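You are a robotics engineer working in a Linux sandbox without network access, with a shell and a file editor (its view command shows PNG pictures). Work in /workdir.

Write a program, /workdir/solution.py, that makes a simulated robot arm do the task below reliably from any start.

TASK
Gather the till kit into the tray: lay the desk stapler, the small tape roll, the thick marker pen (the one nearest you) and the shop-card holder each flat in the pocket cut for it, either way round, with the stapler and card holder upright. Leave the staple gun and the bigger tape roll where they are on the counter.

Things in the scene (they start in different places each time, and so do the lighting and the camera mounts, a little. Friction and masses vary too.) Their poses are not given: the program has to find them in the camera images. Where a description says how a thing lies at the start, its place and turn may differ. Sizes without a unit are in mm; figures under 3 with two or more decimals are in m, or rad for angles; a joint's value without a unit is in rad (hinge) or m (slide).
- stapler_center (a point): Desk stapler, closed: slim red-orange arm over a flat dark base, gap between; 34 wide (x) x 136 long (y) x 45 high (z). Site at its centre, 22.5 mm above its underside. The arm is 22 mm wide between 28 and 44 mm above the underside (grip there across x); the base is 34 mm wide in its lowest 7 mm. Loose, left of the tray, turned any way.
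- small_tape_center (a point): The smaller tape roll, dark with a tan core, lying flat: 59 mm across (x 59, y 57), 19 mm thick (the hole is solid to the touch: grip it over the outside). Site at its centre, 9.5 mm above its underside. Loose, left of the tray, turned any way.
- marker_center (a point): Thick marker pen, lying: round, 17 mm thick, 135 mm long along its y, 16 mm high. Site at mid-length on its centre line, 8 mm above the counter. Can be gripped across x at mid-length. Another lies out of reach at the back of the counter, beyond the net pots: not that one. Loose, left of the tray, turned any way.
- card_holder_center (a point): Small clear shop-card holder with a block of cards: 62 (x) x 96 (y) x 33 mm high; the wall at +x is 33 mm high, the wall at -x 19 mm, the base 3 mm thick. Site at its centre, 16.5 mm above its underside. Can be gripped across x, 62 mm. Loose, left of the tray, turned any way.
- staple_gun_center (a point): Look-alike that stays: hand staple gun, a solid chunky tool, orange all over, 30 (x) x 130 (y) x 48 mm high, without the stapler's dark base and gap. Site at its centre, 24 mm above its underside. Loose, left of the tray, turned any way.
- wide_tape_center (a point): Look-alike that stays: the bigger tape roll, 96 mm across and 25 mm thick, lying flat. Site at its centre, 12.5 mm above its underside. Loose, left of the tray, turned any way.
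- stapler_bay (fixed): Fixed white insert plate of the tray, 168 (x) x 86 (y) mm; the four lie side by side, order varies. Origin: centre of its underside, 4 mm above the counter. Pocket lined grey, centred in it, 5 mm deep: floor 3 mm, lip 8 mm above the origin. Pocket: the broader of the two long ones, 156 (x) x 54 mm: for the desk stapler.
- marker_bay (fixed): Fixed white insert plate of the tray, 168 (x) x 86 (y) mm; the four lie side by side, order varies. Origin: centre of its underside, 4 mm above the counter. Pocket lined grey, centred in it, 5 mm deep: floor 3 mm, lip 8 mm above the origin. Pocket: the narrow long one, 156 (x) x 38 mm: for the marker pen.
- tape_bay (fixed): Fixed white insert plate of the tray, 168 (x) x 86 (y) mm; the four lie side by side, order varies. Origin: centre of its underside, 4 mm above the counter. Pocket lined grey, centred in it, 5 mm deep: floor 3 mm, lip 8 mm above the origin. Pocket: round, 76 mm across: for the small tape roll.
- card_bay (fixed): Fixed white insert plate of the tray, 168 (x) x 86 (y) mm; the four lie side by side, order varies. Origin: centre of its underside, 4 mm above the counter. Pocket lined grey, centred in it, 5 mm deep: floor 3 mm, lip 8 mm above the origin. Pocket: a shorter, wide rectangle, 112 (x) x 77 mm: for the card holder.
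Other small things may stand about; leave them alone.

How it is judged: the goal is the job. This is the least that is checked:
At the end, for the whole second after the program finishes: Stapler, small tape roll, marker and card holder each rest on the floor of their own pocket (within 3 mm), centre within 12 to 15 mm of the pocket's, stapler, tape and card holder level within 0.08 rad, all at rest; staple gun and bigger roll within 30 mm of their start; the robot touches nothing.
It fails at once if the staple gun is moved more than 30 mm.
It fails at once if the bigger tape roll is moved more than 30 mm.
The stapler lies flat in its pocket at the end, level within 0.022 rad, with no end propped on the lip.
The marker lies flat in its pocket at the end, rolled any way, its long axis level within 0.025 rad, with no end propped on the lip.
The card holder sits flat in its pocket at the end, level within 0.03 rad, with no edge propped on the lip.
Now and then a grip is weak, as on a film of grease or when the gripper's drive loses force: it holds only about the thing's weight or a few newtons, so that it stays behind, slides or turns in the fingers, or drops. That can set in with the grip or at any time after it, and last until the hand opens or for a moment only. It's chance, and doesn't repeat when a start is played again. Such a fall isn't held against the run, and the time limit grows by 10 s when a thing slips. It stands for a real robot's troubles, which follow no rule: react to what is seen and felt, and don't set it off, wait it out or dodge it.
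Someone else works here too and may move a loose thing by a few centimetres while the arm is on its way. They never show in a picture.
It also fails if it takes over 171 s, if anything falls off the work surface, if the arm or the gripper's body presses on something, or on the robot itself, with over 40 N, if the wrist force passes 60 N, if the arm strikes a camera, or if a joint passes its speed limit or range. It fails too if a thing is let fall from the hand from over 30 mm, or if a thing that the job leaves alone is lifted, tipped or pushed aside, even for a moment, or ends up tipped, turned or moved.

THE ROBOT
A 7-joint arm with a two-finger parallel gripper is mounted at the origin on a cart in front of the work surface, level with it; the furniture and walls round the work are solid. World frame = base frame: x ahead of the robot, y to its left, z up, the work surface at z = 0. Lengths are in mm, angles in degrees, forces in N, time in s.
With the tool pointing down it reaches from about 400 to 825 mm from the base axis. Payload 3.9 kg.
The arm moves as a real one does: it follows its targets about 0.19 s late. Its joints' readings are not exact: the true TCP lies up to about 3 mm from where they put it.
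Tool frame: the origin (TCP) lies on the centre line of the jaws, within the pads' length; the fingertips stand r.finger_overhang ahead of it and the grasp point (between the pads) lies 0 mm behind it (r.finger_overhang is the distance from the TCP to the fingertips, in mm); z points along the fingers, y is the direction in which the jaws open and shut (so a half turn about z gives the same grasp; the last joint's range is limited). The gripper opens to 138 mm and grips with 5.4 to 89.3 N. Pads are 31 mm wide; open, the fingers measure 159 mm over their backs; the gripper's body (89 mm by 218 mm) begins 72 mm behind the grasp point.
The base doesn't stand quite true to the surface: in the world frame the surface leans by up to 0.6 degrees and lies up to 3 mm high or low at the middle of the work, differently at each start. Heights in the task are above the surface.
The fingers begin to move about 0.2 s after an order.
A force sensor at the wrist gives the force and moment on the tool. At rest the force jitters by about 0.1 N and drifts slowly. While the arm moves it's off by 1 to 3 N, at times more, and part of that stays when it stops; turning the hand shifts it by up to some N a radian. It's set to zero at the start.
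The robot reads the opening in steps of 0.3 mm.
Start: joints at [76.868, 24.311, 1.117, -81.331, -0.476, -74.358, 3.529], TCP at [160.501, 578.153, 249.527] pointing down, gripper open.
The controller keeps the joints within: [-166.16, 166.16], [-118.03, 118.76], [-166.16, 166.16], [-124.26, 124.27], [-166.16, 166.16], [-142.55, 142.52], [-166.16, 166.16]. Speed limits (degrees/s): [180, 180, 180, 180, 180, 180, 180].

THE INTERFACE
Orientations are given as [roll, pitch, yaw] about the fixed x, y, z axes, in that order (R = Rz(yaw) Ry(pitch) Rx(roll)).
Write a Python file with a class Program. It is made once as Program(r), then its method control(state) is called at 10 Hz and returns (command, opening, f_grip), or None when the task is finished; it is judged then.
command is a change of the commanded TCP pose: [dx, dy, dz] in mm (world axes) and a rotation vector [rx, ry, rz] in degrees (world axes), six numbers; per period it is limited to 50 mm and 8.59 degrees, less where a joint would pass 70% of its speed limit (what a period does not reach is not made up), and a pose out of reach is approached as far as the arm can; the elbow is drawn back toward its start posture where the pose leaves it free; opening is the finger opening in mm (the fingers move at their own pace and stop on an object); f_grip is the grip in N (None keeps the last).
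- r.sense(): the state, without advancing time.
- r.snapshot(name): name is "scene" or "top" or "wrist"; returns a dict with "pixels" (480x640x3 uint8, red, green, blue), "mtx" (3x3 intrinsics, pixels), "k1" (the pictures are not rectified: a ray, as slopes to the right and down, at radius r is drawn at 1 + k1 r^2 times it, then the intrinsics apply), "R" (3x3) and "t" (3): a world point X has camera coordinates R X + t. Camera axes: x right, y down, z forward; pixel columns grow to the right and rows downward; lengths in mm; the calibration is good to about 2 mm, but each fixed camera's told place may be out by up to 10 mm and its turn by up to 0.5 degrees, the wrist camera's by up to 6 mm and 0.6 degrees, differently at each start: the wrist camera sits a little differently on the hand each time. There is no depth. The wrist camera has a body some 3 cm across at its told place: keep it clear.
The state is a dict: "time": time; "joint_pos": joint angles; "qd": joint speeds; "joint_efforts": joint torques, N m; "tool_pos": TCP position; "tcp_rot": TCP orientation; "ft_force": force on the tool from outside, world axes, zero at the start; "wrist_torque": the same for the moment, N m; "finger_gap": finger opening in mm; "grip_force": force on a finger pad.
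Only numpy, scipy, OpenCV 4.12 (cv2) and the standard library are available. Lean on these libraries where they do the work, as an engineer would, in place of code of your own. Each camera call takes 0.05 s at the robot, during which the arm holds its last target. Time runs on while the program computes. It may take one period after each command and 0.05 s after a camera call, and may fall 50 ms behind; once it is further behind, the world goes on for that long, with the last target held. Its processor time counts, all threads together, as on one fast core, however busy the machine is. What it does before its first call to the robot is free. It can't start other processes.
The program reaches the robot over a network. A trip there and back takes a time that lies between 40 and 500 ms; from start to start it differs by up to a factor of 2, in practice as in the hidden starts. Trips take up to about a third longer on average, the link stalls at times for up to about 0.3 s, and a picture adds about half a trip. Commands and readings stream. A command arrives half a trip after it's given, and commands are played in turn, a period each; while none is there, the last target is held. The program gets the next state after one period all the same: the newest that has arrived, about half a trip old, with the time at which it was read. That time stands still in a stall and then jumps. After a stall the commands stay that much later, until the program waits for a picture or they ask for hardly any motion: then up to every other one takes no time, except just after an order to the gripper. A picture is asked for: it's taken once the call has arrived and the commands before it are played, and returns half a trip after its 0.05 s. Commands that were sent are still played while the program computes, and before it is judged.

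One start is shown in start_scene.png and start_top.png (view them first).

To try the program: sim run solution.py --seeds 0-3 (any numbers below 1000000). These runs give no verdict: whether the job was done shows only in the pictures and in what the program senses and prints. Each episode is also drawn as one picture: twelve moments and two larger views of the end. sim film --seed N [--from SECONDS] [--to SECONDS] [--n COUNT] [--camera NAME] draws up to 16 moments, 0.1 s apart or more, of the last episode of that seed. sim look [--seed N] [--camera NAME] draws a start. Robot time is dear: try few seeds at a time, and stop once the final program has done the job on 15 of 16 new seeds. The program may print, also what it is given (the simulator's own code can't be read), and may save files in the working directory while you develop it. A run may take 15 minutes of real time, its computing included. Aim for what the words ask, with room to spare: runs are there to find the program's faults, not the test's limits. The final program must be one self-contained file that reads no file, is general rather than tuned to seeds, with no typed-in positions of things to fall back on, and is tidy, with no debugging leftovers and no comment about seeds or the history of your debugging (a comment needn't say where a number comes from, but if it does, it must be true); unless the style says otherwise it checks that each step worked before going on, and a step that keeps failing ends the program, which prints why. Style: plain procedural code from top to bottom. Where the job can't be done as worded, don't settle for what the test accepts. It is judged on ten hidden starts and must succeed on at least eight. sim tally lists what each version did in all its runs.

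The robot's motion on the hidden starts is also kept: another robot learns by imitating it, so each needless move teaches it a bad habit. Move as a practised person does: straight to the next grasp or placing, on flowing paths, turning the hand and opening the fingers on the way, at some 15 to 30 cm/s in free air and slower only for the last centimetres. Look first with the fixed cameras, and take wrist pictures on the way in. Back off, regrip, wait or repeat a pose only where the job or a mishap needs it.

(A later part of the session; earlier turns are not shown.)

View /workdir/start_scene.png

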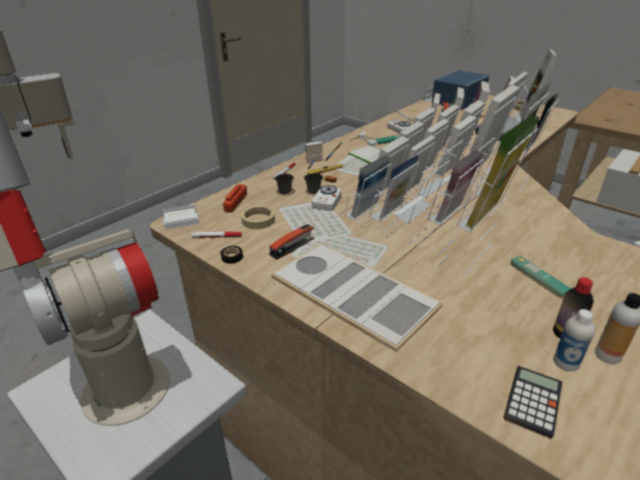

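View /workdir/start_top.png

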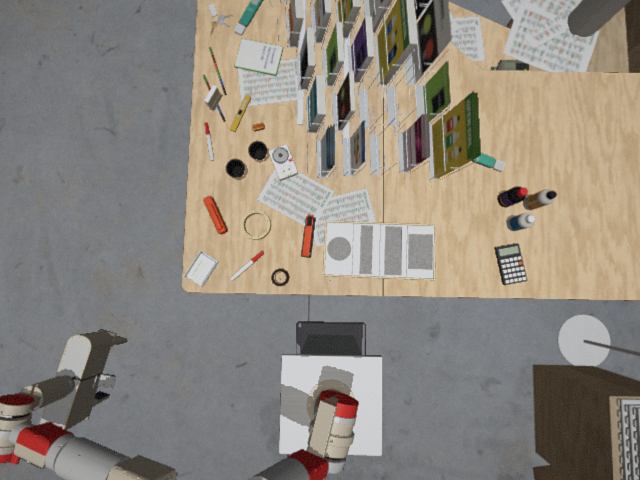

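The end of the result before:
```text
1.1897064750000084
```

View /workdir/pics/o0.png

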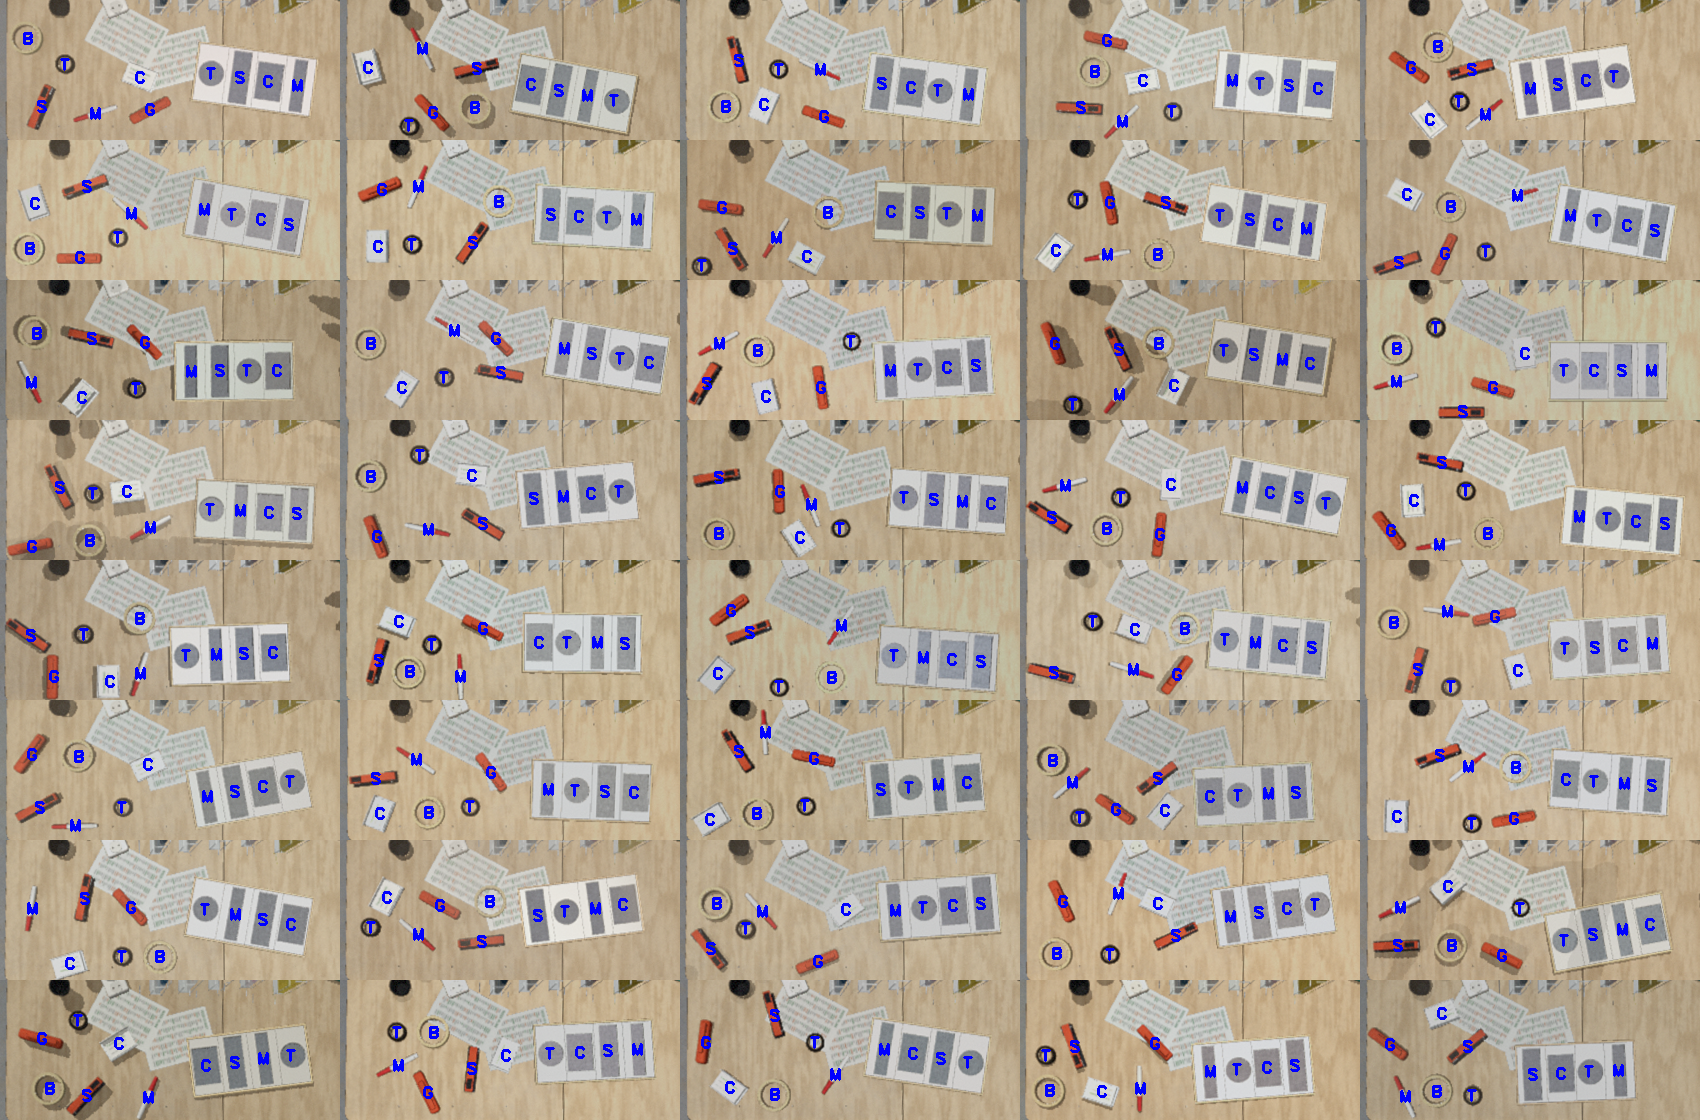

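```bash
cd /workdir; sim run solution.py --seeds 100-107
```

```text
seed 100: ran (43.03 s, 2.33 s of it while the program computed)
  peaks (forces smoothed over 0.04 s; joint_speed as a share of its limit): {'wrist_N': 12.04, 'joint_speed': 0.19}
  printed:
    The kit is in the tray.
seed 101: ran (49.63 s, 2.48 s of it while the program computed)
  peaks (forces smoothed over 0.04 s; joint_speed as a share of its limit): {'wrist_N': 12.27, 'joint_speed': 0.35}
  printed:
    marker: it slipped from the fingers
    The kit is in the tray.
seed 102: ran (41.6 s, 1.57 s of it while the program computed)
  peaks (forces smoothed over 0.04 s; joint_speed as a share of its limit): {'wrist_N': 12.13, 'joint_speed': 0.51}; upsets: ['stapler was moved 26 mm at 3.2 s']
  printed:
    The kit is in the tray.
seed 103: ran (44.43 s, 1.98 s of it while the program computed)
  peaks (forces smoothed over 0.04 s; joint_speed as a share of its limit): {'wrist_N': 16.11, 'joint_speed': 0.3}; upsets: ['stapler was moved 18 mm at 4.0 s']
  printed:
    The kit is in the tray.
seed 104: ran (48.13 s, 2.25 s of it while the program computed)
  peaks (forces smoothed over 0.04 s; joint_speed as a share of its limit): {'wrist_N': 13.45, 'joint_speed': 0.33}
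  printed:
    tape: it slipped from the fingers
    The kit is in the tray.
seed 105: ran (44.65 s, 2.02 s of it while the program computed)
  peaks (forces smoothed over 0.04 s; joint_speed as a share of its limit): {'wrist_N': 13.59, 'joint_speed': 0.44}; upsets: ['stapler was moved 29 mm at 3.9 s']
  printed:
    The kit is in the tray.
seed 106: ran (48.65 s, 2.33 s of it while the program computed)
  peaks (forces smoothed over 0.04 s; joint_speed as a share of its limit): {'wrist_N': 12.17, 'joint_speed': 0.47}
  printed:
    stapler: it slipped from the fingers
    The kit is in the tray.
seed 107: ran (45.22 s, 2.0 s of it while the program computed)
  peaks (forces smoothed over 0.04 s; joint_speed as a share of its limit): {'wrist_N': 13.89, 'joint_speed': 0.3}
  printed:
    The kit is in the tray.
seed 100 drawn, picture: /workdir/pics/film_30_100.png
seed 101 drawn, picture: /workdir/pics/film_30_101.png
seed 102 drawn, picture: /workdir/pics/film_30_102.png
seed 103 drawn, picture: /workdir/pics/film_30_103.png
seed 104 drawn, picture: /workdir/pics/film_30_104.png
seed 105 drawn, picture: /workdir/pics/film_30_105.png
seed 106 drawn, picture: /workdir/pics/film_30_106.png
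seed 107 drawn, picture: /workdir/pics/film_30_107.png
8 run
```

```bash
cd /workdir; cat > ends.py <<'E'
import sys,glob,cv2,numpy as np,subprocess,os
rows=[]
for s in range(int(sys.argv[1]),int(sys.argv[2])+1):
    f=max(glob.glob(f'pics/film_*_{s}.png'),key=os.path.getmtime);im=cv2.imread(f)[675:]
    g=subprocess.run(['sim','look','--seed',str(s),'--camera','top'],capture_output=True,text=True).stdout.split()[-1]
    a=cv2.resize(cv2.imread(g),(600,450),interpolation=cv2.INTER_AREA);os.remove(g);b=im[:,600:]
    c=lambda x:cv2.resize(x[110:290,150:470],(640,360),interpolation=cv2.INTER_CUBIC)
    w=im[30:390,:600].copy();cv2.putText(w,str(s),(5,25),0,.8,(255,0,255),2)
    rows.append(np.hstack([w,c(a),c(b)]))
for k in range(0,len(rows),4): cv2.imwrite(f'pics/ends{k//4}.png',np.vstack(rows[k:k+4]))
E
python3 ends.py 100 107
```

View /workdir/pics/ends0.png

View /workdir/pics/ends1.png

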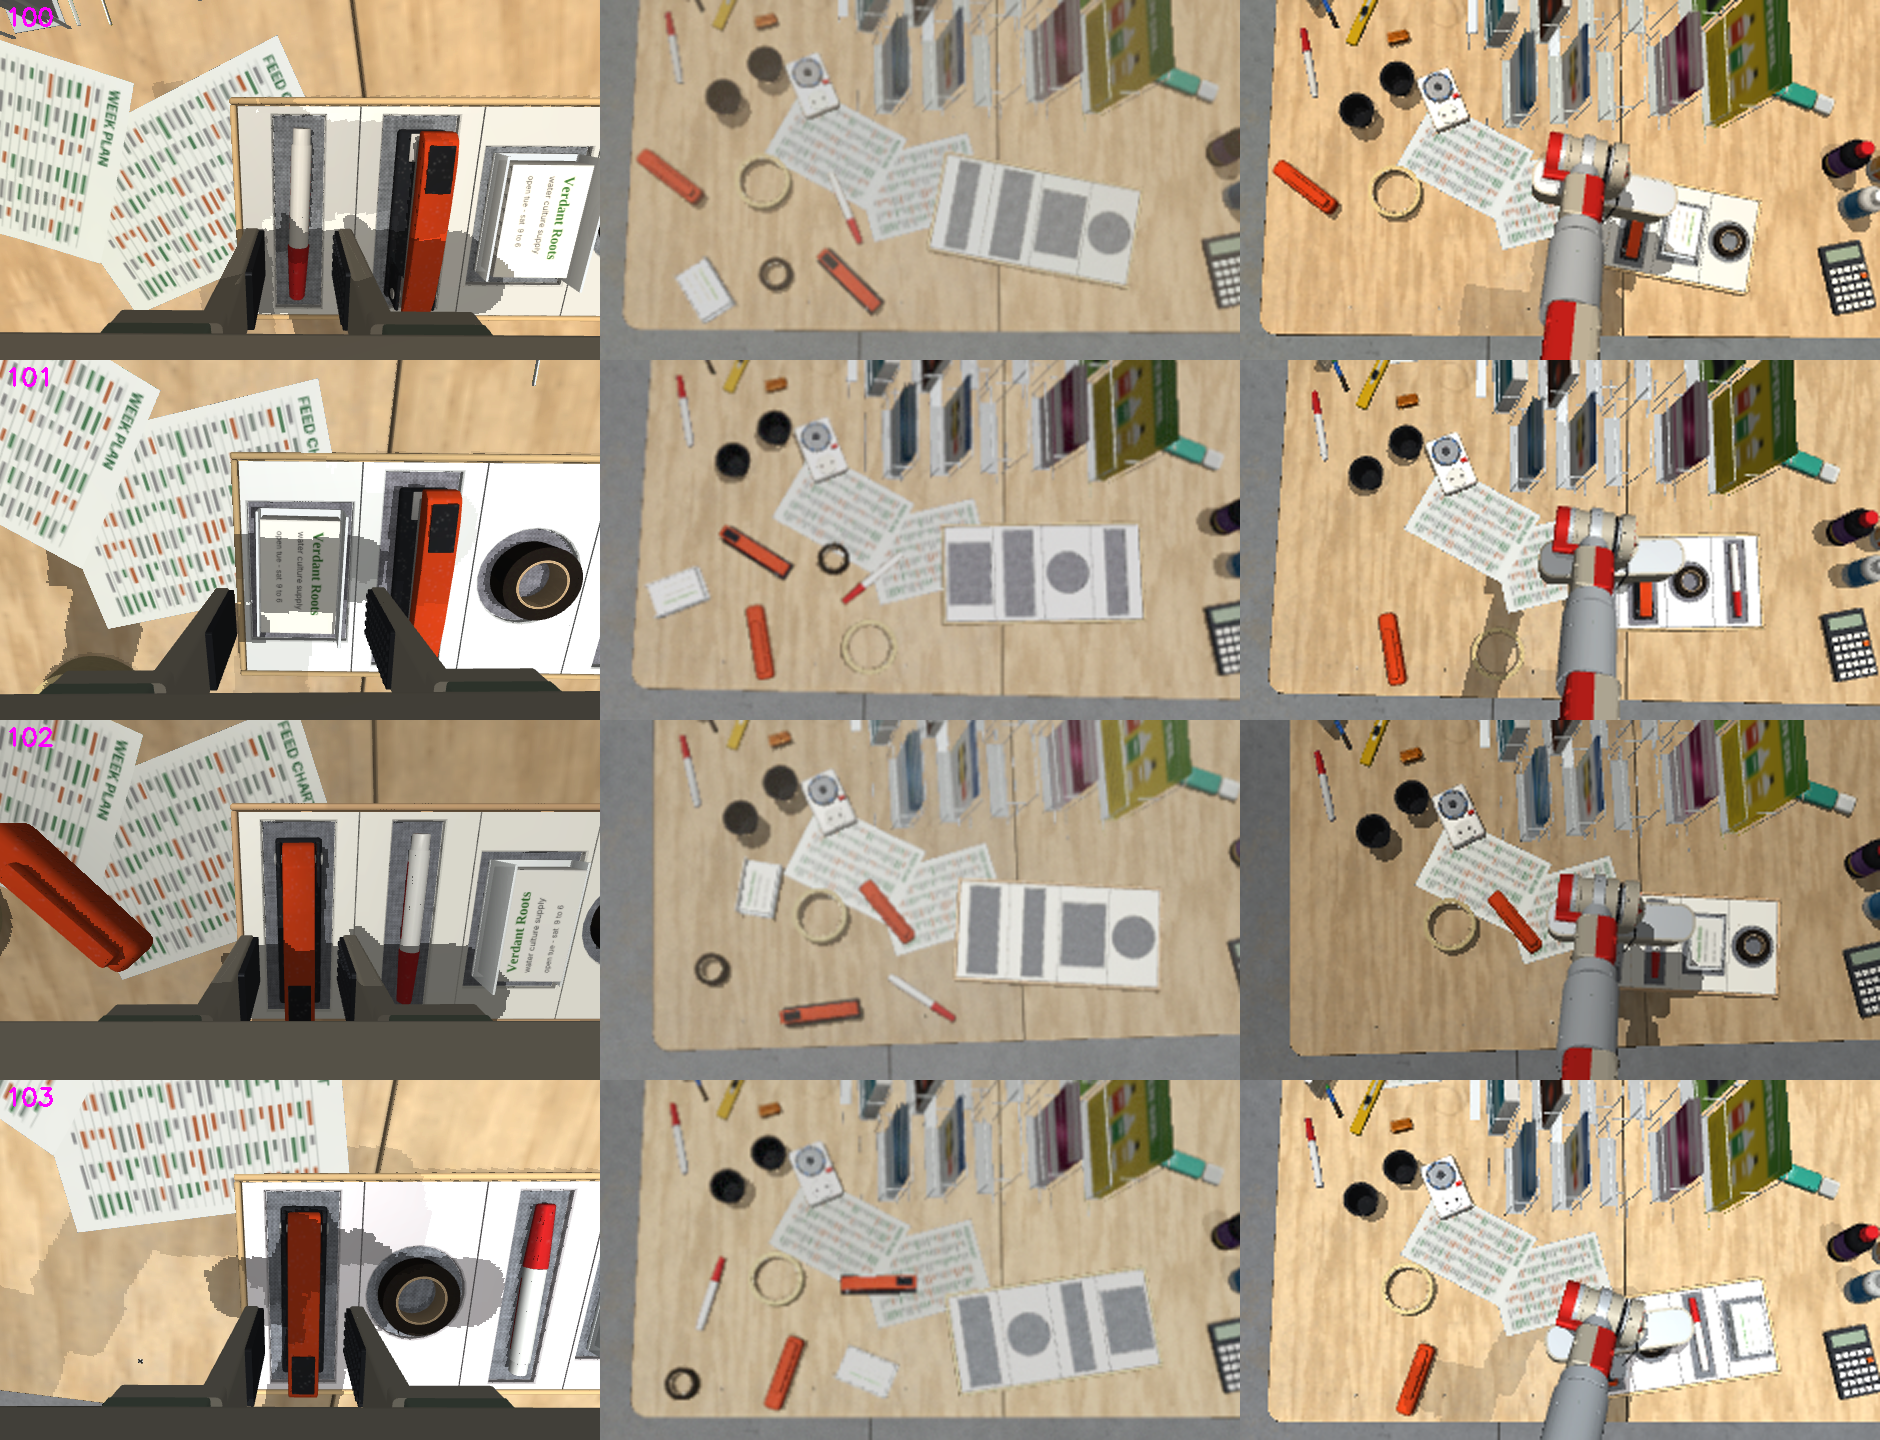

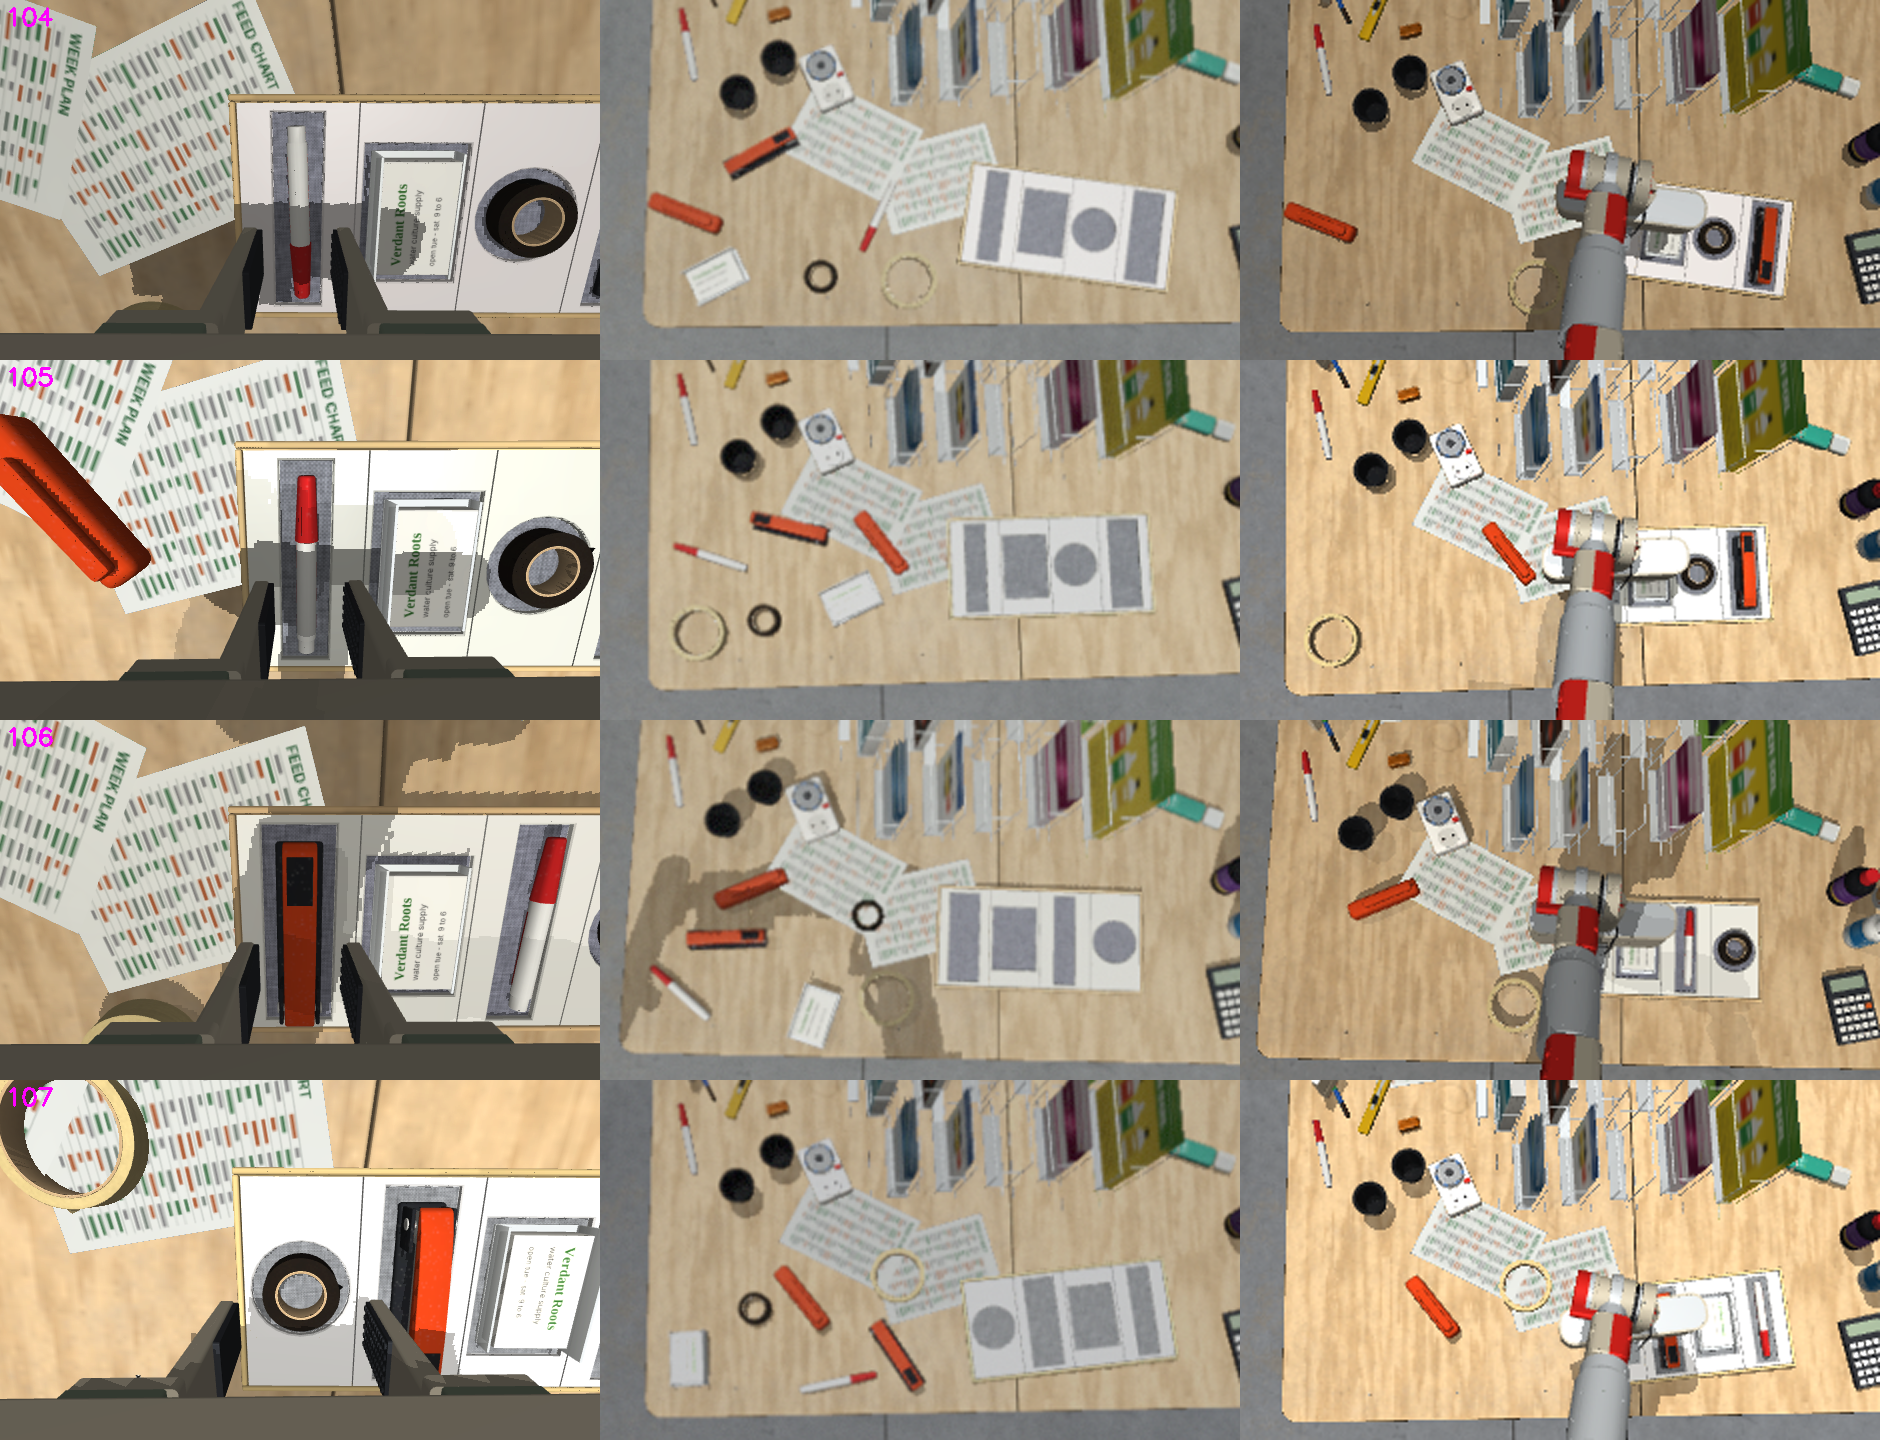

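```bash
cd /workdir; md5sum solution.py; sim run solution.py --seeds 108-115 && python3 ends.py 108 115
```

```text
c1cee12398fc5b0a91837d7c65dc99c8  solution.py
seed 108: ran (45.05 s, 2.89 s of it while the program computed)
  peaks (forces smoothed over 0.04 s; joint_speed as a share of its limit): {'wrist_N': 10.39, 'joint_speed': 0.51}; upsets: ['stapler was moved 27 mm at 4.7 s']
  printed:
    The kit is in the tray.
seed 109: ran (45.06 s, 2.18 s of it while the program computed)
  peaks (forces smoothed over 0.04 s; joint_speed as a share of its limit): {'wrist_N': 25.1, 'joint_speed': 0.42}
  printed:
    The kit is in the tray.
seed 110: ran (46.63 s, 2.59 s of it while the program computed)
  peaks (forces smoothed over 0.04 s; joint_speed as a share of its limit): {'wrist_N': 12.58, 'joint_speed': 0.47}
  printed:
    tape: it slipped from the fingers
    The kit is in the tray.
seed 111: ran (41.35 s, 2.44 s of it while the program computed)
  peaks (forces smoothed over 0.04 s; joint_speed as a share of its limit): {'wrist_N': 17.6, 'joint_speed': 0.34}
  printed:
    The kit is in the tray.
seed 112: ran (47.38 s, 1.78 s of it while the program computed)
  peaks (forces smoothed over 0.04 s; joint_speed as a share of its limit): {'wrist_N': 25.18, 'joint_speed': 0.22}
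  printed:
    marker: it slipped from the fingers
    The kit is in the tray.
seed 113: ran (39.95 s, 1.98 s of it while the program computed)
  peaks (forces smoothed over 0.04 s; joint_speed as a share of its limit): {'wrist_N': 8.12, 'joint_speed': 0.46}
  printed:
    The kit is in the tray.
seed 114: ran (44.85 s, 1.84 s of it while the program computed)
  peaks (forces smoothed over 0.04 s; joint_speed as a share of its limit): {'wrist_N': 13.19, 'joint_speed': 0.27}
  printed:
    The kit is in the tray.
seed 115: ran (45.99 s, 2.1 s of it while the program computed)
  peaks (forces smoothed over 0.04 s; joint_speed as a share of its limit): {'wrist_N': 12.31, 'joint_speed': 0.43}
  printed:
    tape: it slipped from the fingers
    The kit is in the tray.
seed 108 drawn, picture: /workdir/pics/film_38_108.png
seed 109 drawn, picture: /workdir/pics/film_38_109.png
seed 110 drawn, picture: /workdir/pics/film_38_110.png
seed 111 drawn, picture: /workdir/pics/film_38_111.png
seed 112 drawn, picture: /workdir/pics/film_38_112.png
seed 113 drawn, picture: /workdir/pics/film_38_113.png
seed 114 drawn, picture: /workdir/pics/film_38_114.png
seed 115 drawn, picture: /workdir/pics/film_38_115.png
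8 run
```

View /workdir/pics/ends0.png

View /workdir/pics/ends1.png

```bash
cd /workdir; sim tally; grep -n -i -E 'seed|debug|open\(|pickle|print\(' solution.py; wc -l solution.py; md5sum solution.py
```

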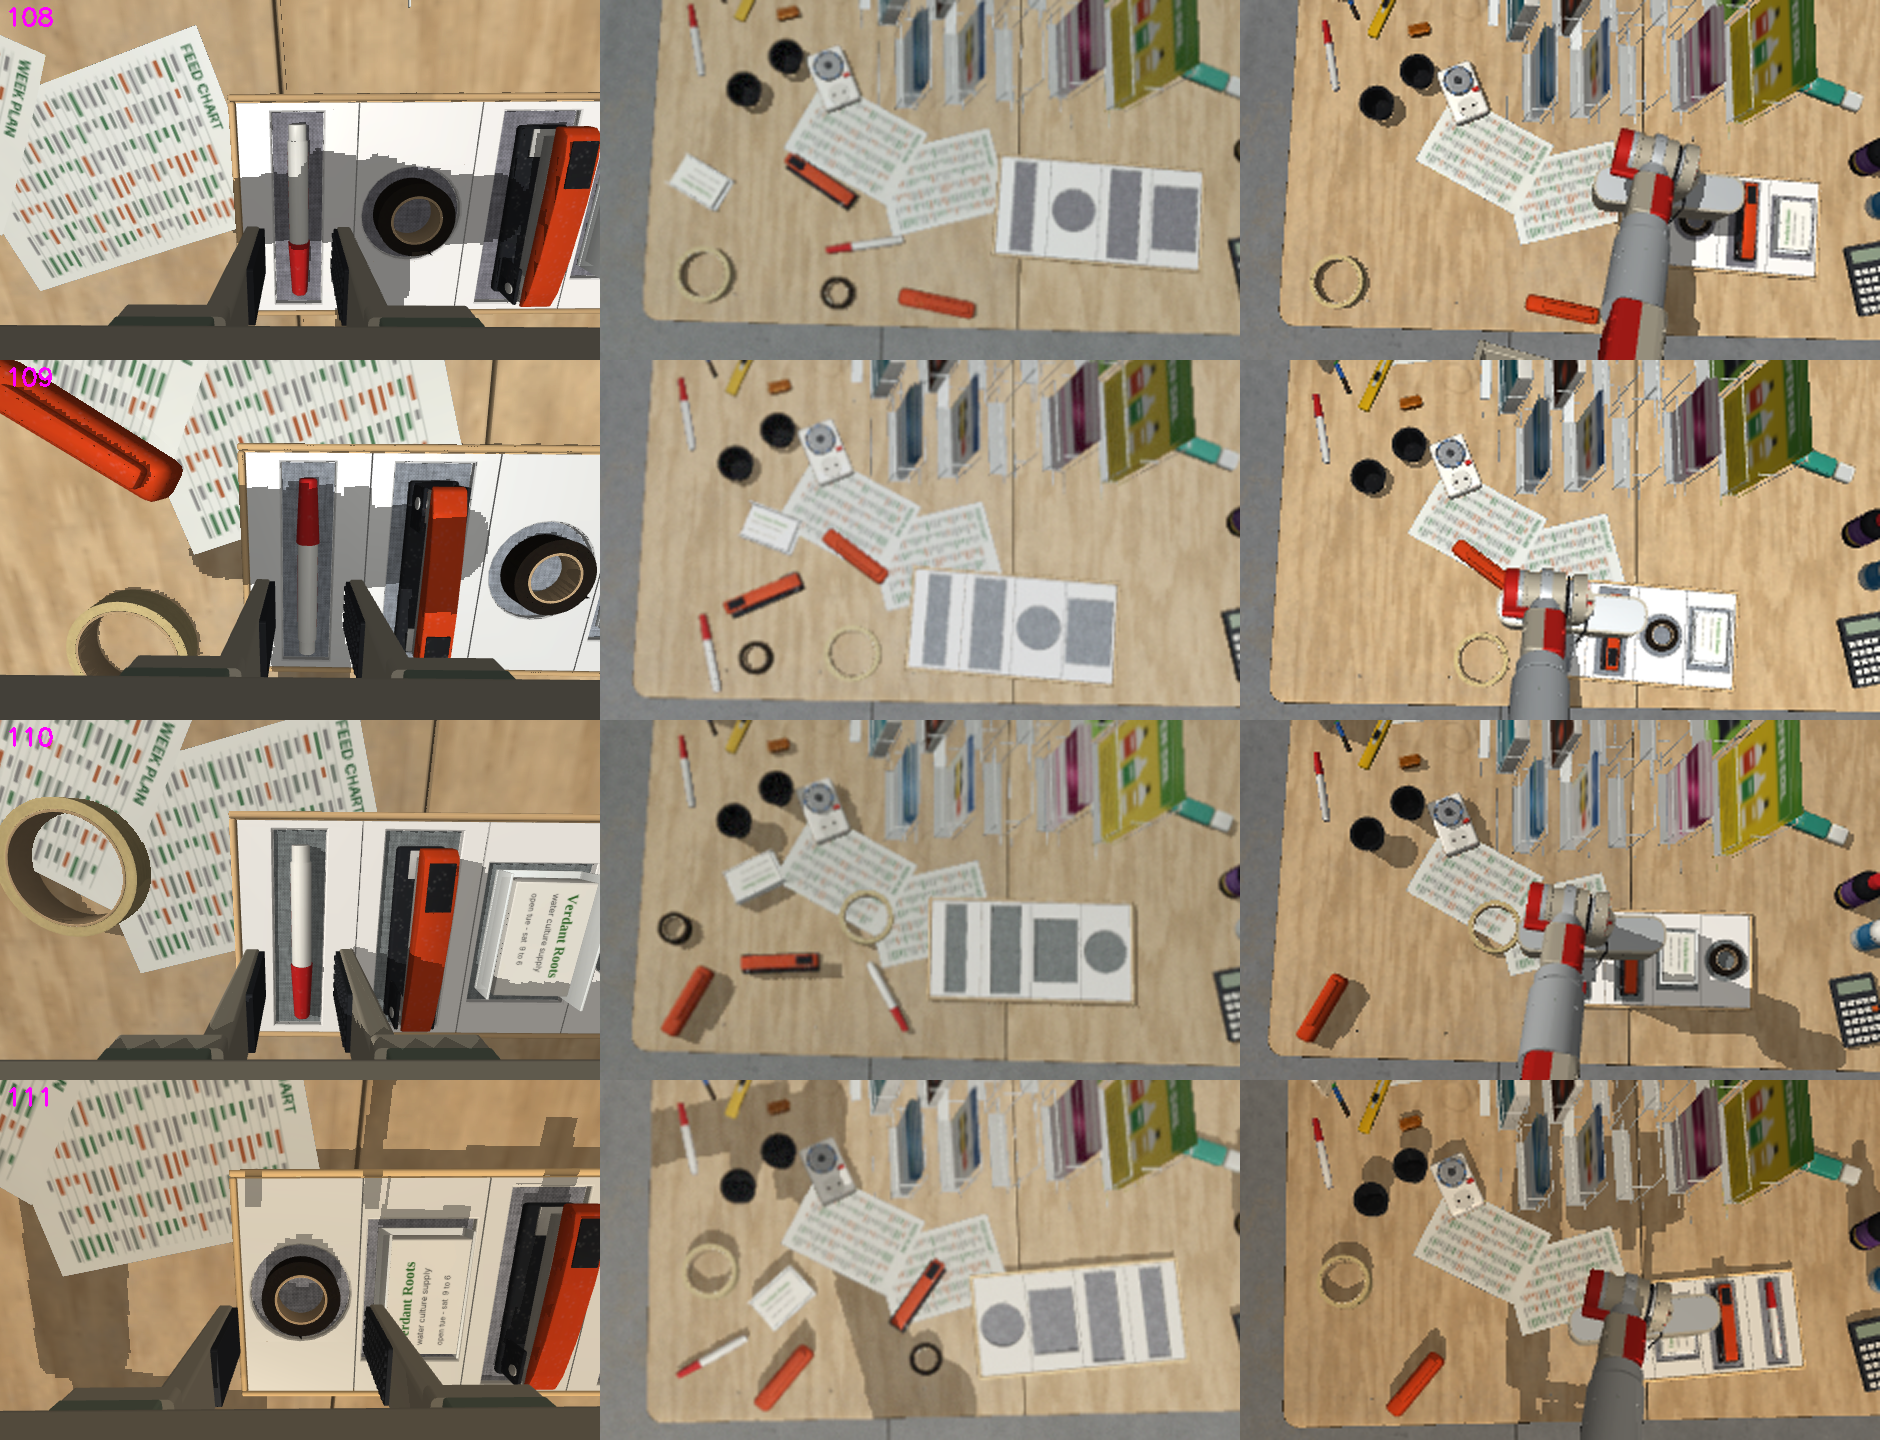

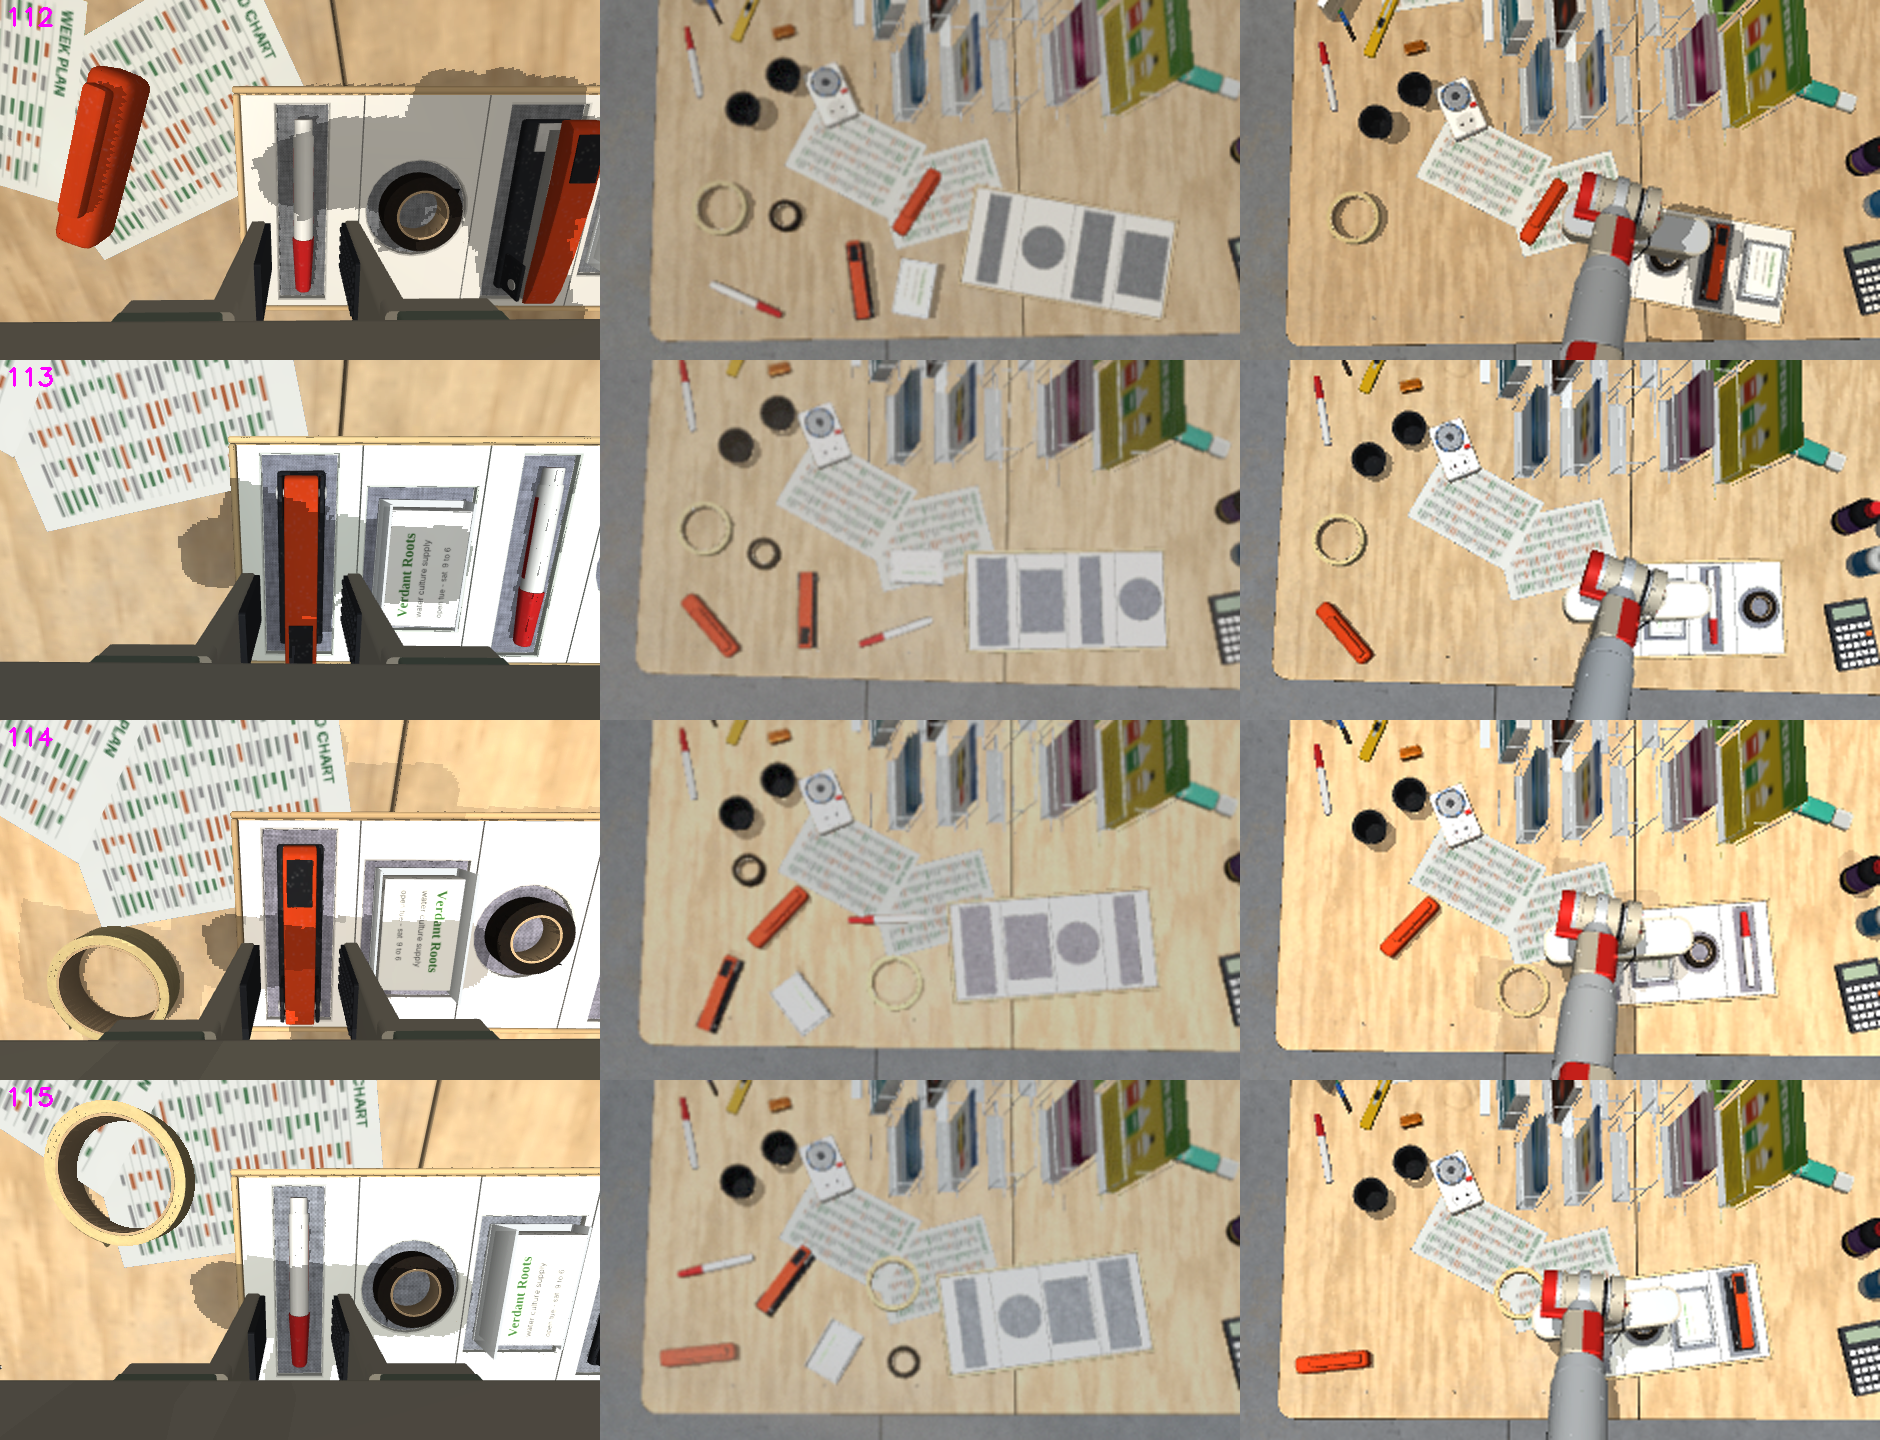

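```text
version 1, probe.py: 2 runs, on seeds 0-1; peak wrist force 3 N, highest fall 0 mm, largest shift of a thing to be left alone 0 mm
version 2, probe2.py: 3 runs, on seeds 1-3; peak wrist force 3 N, highest fall 0 mm, largest shift of a thing to be left alone 0 mm
version 3, dev.py: 2 runs, on seeds 1-2; peak wrist force 36 N, highest fall 0 mm, largest shift of a thing to be left alone 0 mm
version 4, dev.py: 8 runs, on seeds 19-26; peak wrist force 64 N, highest fall 2 mm, largest shift of a thing to be left alone 0 mm
version 5, dev.py: 6 runs, on seeds 20-21,24,37,42,46; peak wrist force 26 N, highest fall 4 mm, largest shift of a thing to be left alone 0 mm
version 6, dev.py: 1 runs, on seeds 30; peak wrist force 10 N, highest fall 36 mm, largest shift of a thing to be left alone 1 mm
version 7, solution.py as it stands: 16 runs, on seeds 100-115; peak wrist force 25 N, highest fall 2 mm, largest shift of a thing to be left alone 0 mm
195:    return (np.abs(to_local(pocket, to_world(pose, footprint(name, [0])))[:, :2]) < item.pocket).all()
198:def footprint(name, heights):
578:            print(f"{name}: not where it was expected")
665:    hide(arm, hidden, to_world(seat, footprint(name, [0, item.height])))
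709:        print(f"{name}: {trouble}")
723:    print("The kit is in the tray.")
738:            print(f"Stopped: {reason}.")
739 solution.py
c1cee12398fc5b0a91837d7c65dc99c8  solution.py
```

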